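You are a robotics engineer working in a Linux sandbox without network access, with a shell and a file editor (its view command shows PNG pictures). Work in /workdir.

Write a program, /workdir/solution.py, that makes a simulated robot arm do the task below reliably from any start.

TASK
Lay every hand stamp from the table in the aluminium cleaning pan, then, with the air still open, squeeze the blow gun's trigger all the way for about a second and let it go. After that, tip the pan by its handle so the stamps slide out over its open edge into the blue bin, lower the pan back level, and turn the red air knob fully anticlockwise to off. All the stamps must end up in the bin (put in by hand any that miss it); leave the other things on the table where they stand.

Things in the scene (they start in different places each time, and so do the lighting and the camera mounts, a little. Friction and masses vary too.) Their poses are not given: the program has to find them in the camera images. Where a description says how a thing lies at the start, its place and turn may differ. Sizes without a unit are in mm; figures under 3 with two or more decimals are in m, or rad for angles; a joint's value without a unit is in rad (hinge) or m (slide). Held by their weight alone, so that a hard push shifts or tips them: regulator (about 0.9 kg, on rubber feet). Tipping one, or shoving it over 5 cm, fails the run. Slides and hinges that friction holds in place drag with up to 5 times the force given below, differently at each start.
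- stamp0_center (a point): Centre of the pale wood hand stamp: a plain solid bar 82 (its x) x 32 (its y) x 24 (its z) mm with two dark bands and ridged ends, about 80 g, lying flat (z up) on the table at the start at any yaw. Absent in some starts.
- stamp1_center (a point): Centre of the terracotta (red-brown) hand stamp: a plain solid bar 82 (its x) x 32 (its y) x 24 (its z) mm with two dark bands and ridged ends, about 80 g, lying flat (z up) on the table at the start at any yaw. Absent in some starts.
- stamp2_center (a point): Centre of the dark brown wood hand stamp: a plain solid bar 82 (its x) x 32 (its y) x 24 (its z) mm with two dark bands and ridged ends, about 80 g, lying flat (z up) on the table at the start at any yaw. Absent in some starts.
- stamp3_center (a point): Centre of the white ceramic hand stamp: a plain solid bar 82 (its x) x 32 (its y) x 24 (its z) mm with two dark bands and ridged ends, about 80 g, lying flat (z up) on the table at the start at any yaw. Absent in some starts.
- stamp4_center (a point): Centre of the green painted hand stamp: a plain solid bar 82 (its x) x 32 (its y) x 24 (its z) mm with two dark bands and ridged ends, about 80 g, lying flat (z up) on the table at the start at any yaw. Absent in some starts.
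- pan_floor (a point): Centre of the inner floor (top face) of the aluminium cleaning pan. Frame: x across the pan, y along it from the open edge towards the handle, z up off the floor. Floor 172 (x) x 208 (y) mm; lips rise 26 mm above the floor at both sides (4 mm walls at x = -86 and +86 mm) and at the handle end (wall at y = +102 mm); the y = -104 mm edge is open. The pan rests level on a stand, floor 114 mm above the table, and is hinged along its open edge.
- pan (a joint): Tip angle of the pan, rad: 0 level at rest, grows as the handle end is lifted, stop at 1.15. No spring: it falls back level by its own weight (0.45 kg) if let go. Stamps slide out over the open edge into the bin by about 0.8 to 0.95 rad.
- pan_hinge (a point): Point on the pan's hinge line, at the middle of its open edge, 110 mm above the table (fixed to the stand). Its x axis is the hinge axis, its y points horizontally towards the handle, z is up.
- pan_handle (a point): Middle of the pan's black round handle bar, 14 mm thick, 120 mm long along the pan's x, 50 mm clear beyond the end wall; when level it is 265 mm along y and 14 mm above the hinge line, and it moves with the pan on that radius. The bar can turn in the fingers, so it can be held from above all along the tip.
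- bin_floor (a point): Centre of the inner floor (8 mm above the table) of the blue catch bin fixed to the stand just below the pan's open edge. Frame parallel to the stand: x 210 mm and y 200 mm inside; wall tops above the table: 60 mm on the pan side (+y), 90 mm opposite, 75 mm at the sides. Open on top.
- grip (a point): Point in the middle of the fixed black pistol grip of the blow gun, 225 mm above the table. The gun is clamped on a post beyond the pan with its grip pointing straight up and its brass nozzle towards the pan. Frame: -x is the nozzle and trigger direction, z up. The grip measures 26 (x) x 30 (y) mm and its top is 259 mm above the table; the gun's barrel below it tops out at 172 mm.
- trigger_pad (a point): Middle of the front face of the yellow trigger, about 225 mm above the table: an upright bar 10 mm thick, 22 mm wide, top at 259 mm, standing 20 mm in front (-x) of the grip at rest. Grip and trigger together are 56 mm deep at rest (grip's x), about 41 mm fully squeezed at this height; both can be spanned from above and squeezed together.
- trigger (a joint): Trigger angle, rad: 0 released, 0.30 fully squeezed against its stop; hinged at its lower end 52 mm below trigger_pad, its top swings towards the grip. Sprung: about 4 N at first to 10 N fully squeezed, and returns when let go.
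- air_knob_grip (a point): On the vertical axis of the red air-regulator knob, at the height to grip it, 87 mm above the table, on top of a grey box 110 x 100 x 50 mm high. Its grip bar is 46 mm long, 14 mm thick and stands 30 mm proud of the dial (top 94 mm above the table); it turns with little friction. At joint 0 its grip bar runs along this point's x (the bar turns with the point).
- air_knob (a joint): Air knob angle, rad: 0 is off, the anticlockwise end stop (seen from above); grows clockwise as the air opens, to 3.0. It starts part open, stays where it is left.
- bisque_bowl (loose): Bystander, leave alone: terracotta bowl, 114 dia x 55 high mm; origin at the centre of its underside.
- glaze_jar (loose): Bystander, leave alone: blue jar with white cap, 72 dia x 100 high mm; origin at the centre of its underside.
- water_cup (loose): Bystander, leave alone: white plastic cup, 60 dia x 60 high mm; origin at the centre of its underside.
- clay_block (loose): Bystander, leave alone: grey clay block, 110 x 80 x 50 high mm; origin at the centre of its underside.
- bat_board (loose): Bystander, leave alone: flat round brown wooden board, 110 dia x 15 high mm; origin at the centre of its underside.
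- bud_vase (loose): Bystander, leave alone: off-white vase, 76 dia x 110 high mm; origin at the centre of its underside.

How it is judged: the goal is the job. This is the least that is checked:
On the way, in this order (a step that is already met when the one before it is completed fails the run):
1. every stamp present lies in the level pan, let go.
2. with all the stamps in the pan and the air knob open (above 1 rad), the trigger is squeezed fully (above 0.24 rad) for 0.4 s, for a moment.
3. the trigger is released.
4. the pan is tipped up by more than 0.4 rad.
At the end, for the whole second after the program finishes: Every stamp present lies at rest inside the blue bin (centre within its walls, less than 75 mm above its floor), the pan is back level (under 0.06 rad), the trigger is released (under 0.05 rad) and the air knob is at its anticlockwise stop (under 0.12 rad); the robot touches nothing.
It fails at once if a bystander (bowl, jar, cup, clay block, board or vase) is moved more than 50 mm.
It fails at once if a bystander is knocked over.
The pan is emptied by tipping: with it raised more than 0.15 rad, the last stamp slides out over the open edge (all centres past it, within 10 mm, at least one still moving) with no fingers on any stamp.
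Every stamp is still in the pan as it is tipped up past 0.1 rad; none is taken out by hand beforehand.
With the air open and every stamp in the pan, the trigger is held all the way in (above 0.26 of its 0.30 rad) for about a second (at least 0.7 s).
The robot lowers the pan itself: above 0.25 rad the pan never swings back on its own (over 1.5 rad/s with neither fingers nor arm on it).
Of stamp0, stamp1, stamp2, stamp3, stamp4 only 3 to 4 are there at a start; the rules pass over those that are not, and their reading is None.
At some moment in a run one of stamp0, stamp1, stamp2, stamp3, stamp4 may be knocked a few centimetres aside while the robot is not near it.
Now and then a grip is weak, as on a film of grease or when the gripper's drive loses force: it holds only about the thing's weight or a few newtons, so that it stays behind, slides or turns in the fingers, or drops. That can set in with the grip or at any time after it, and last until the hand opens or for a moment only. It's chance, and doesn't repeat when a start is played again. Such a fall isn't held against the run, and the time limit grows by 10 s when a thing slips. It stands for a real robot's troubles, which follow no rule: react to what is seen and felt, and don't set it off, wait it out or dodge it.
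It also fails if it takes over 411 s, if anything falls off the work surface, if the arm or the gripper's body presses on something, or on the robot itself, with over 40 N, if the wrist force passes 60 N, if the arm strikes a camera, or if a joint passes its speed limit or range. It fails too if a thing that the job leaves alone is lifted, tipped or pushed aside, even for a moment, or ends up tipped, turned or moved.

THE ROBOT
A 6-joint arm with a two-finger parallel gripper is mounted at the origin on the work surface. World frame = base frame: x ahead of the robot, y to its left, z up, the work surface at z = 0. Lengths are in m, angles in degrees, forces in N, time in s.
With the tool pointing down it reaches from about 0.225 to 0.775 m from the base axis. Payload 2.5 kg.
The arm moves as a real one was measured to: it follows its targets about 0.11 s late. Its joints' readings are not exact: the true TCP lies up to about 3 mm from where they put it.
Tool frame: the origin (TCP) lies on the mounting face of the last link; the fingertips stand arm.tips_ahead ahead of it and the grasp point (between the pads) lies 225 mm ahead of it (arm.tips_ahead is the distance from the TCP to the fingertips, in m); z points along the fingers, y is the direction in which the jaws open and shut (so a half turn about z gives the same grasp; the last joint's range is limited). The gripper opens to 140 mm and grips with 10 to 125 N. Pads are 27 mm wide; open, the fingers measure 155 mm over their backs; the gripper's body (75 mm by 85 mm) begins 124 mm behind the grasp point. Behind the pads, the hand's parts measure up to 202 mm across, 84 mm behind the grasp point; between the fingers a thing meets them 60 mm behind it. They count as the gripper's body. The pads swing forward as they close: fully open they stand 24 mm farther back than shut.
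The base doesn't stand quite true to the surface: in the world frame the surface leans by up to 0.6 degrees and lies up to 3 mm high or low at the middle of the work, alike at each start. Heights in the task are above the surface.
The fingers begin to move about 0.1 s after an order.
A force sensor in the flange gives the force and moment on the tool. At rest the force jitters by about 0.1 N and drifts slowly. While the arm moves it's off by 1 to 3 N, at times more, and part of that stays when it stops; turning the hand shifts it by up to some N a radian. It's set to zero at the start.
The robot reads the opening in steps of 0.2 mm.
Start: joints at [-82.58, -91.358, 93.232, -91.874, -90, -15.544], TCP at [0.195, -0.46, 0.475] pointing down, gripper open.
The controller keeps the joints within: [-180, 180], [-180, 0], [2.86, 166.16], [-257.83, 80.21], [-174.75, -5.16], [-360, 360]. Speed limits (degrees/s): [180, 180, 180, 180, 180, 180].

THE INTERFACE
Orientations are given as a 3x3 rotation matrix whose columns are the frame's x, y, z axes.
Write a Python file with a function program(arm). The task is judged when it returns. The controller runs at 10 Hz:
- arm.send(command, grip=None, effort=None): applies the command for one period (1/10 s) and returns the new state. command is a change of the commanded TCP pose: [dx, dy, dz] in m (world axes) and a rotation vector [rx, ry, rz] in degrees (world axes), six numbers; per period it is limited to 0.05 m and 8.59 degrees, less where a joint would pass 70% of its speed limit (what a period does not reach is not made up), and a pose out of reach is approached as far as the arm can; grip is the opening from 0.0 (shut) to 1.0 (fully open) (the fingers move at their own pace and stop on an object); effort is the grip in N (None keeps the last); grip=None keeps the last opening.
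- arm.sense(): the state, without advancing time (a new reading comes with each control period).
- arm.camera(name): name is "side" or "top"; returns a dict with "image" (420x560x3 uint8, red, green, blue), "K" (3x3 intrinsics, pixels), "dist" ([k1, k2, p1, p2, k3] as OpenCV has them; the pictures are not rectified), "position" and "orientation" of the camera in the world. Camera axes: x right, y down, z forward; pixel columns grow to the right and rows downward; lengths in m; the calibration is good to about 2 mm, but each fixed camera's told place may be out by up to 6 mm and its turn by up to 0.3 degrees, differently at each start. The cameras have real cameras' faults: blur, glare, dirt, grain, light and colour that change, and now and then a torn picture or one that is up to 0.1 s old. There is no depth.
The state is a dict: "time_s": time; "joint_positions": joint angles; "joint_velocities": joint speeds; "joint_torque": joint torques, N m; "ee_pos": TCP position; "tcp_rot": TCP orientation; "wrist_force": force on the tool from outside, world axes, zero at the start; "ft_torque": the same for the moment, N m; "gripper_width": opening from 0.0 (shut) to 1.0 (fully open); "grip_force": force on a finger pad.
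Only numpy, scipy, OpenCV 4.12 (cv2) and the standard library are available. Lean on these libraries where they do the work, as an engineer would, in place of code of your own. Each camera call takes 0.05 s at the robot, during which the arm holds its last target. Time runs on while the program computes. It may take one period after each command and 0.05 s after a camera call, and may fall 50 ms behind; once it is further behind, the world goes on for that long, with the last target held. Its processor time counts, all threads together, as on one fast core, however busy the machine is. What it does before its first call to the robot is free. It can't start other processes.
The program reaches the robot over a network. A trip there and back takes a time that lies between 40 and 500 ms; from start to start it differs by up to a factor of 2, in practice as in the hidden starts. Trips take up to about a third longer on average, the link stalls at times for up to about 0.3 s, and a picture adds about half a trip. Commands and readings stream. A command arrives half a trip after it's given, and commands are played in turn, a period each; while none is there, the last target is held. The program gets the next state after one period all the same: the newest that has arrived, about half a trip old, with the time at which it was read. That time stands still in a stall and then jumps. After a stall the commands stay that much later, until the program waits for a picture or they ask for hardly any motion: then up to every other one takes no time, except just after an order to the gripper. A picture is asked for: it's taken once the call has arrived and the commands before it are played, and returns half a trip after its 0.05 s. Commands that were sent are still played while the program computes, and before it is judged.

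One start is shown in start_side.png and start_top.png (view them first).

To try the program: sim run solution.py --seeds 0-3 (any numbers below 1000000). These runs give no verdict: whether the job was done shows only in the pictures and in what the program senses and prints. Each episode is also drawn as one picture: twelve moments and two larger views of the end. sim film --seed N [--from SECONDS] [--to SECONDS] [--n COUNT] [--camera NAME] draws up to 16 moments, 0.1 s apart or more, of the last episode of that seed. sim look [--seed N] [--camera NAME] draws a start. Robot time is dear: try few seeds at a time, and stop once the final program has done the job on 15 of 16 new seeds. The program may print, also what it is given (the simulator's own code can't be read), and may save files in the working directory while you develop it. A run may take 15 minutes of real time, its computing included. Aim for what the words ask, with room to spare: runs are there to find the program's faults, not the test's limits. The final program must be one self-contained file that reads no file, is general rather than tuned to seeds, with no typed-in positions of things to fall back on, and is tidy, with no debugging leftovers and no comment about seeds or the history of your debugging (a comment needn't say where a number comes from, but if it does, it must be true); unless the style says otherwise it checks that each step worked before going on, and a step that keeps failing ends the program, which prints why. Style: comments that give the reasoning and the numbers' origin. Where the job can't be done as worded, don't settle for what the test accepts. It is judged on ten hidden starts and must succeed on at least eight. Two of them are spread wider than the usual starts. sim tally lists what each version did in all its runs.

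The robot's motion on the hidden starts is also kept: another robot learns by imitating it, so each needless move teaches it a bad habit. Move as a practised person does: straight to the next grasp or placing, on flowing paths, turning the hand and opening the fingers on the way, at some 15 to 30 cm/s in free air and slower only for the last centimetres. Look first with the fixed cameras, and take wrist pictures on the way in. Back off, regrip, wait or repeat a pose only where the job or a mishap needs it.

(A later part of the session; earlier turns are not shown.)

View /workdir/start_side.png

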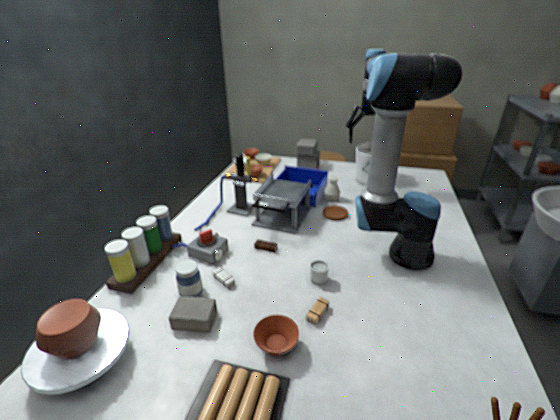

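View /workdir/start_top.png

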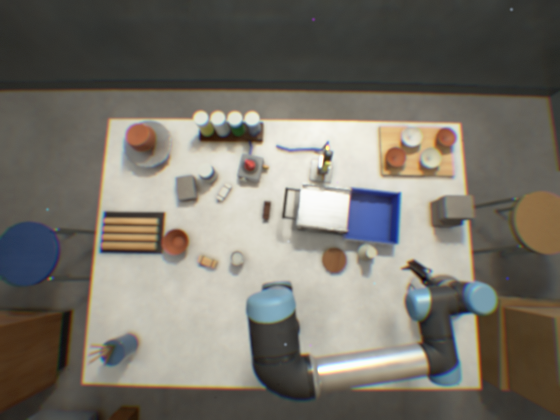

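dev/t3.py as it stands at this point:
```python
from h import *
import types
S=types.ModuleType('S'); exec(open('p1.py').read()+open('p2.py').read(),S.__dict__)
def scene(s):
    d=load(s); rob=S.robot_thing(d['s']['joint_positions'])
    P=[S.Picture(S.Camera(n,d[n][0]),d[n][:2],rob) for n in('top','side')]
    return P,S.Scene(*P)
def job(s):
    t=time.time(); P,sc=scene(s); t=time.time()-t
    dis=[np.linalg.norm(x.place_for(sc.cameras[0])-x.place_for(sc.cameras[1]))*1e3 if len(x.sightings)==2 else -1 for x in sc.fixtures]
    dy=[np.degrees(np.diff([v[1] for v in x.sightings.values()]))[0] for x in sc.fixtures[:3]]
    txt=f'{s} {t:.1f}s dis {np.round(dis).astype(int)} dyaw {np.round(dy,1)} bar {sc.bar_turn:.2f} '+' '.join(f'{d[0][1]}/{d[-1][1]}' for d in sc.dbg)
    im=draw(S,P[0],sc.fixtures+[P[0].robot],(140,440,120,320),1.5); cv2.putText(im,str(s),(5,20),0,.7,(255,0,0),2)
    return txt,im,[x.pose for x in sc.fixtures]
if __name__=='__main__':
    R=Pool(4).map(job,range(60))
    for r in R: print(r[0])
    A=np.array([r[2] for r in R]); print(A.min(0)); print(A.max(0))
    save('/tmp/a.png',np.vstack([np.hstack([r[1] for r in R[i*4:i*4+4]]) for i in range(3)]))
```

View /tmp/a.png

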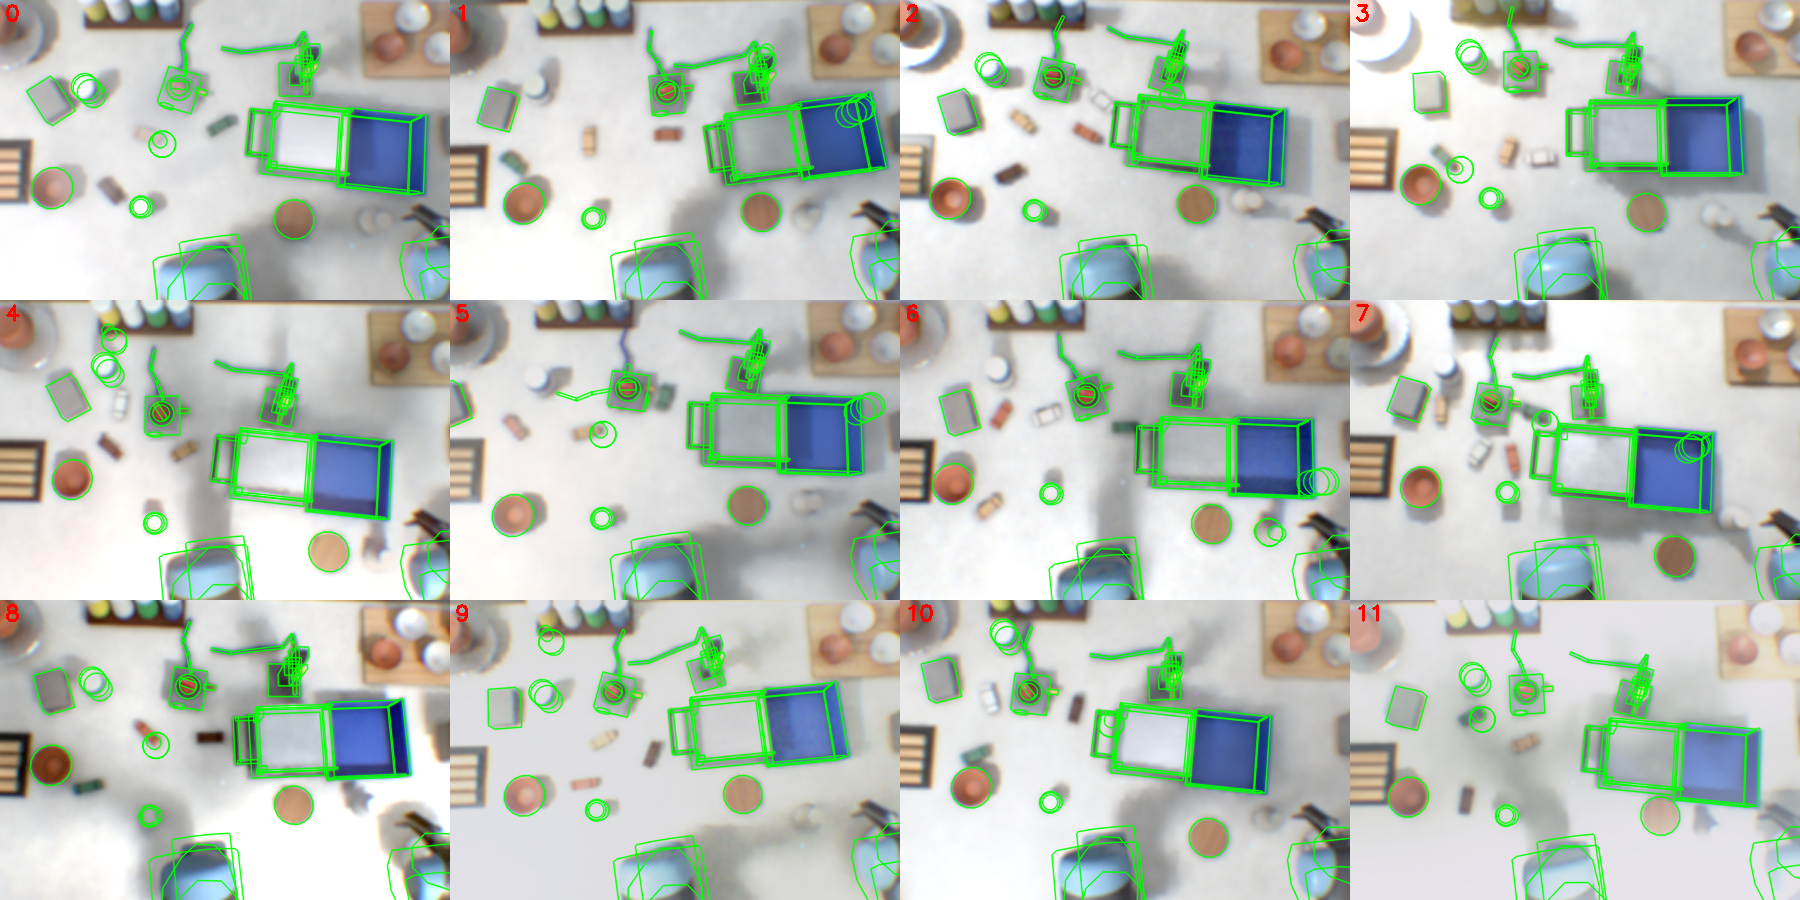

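```bash
cd /workdir/dev; cat > t4.py <<'E'
from t3 import *
def job(s):
    P,sc=scene(s); r=[]
    for t in (sc.fixtures[3],sc.fixtures[4],sc.fixtures[7]):
        for p,h,k in zip(P,(20,30),(7.5,5)):
            u,v=p.camera.project(t.at(0,0,40)).astype(int); r.append(draw(S,p,[t],(u-h,u+h,v-h,v+h),k))
    p=P[1]; u,v=p.camera.project(np.array([.27,-.42,.04])).astype(int); r.append(draw(S,p,[],(u-25,u+25,v-25,v+25),6))
    return np.hstack(r)
save('/tmp/a.png',np.vstack(Pool(4).map(job,[3,10,12,20,22])))
E
python3 t4.py
```

View /tmp/a.png

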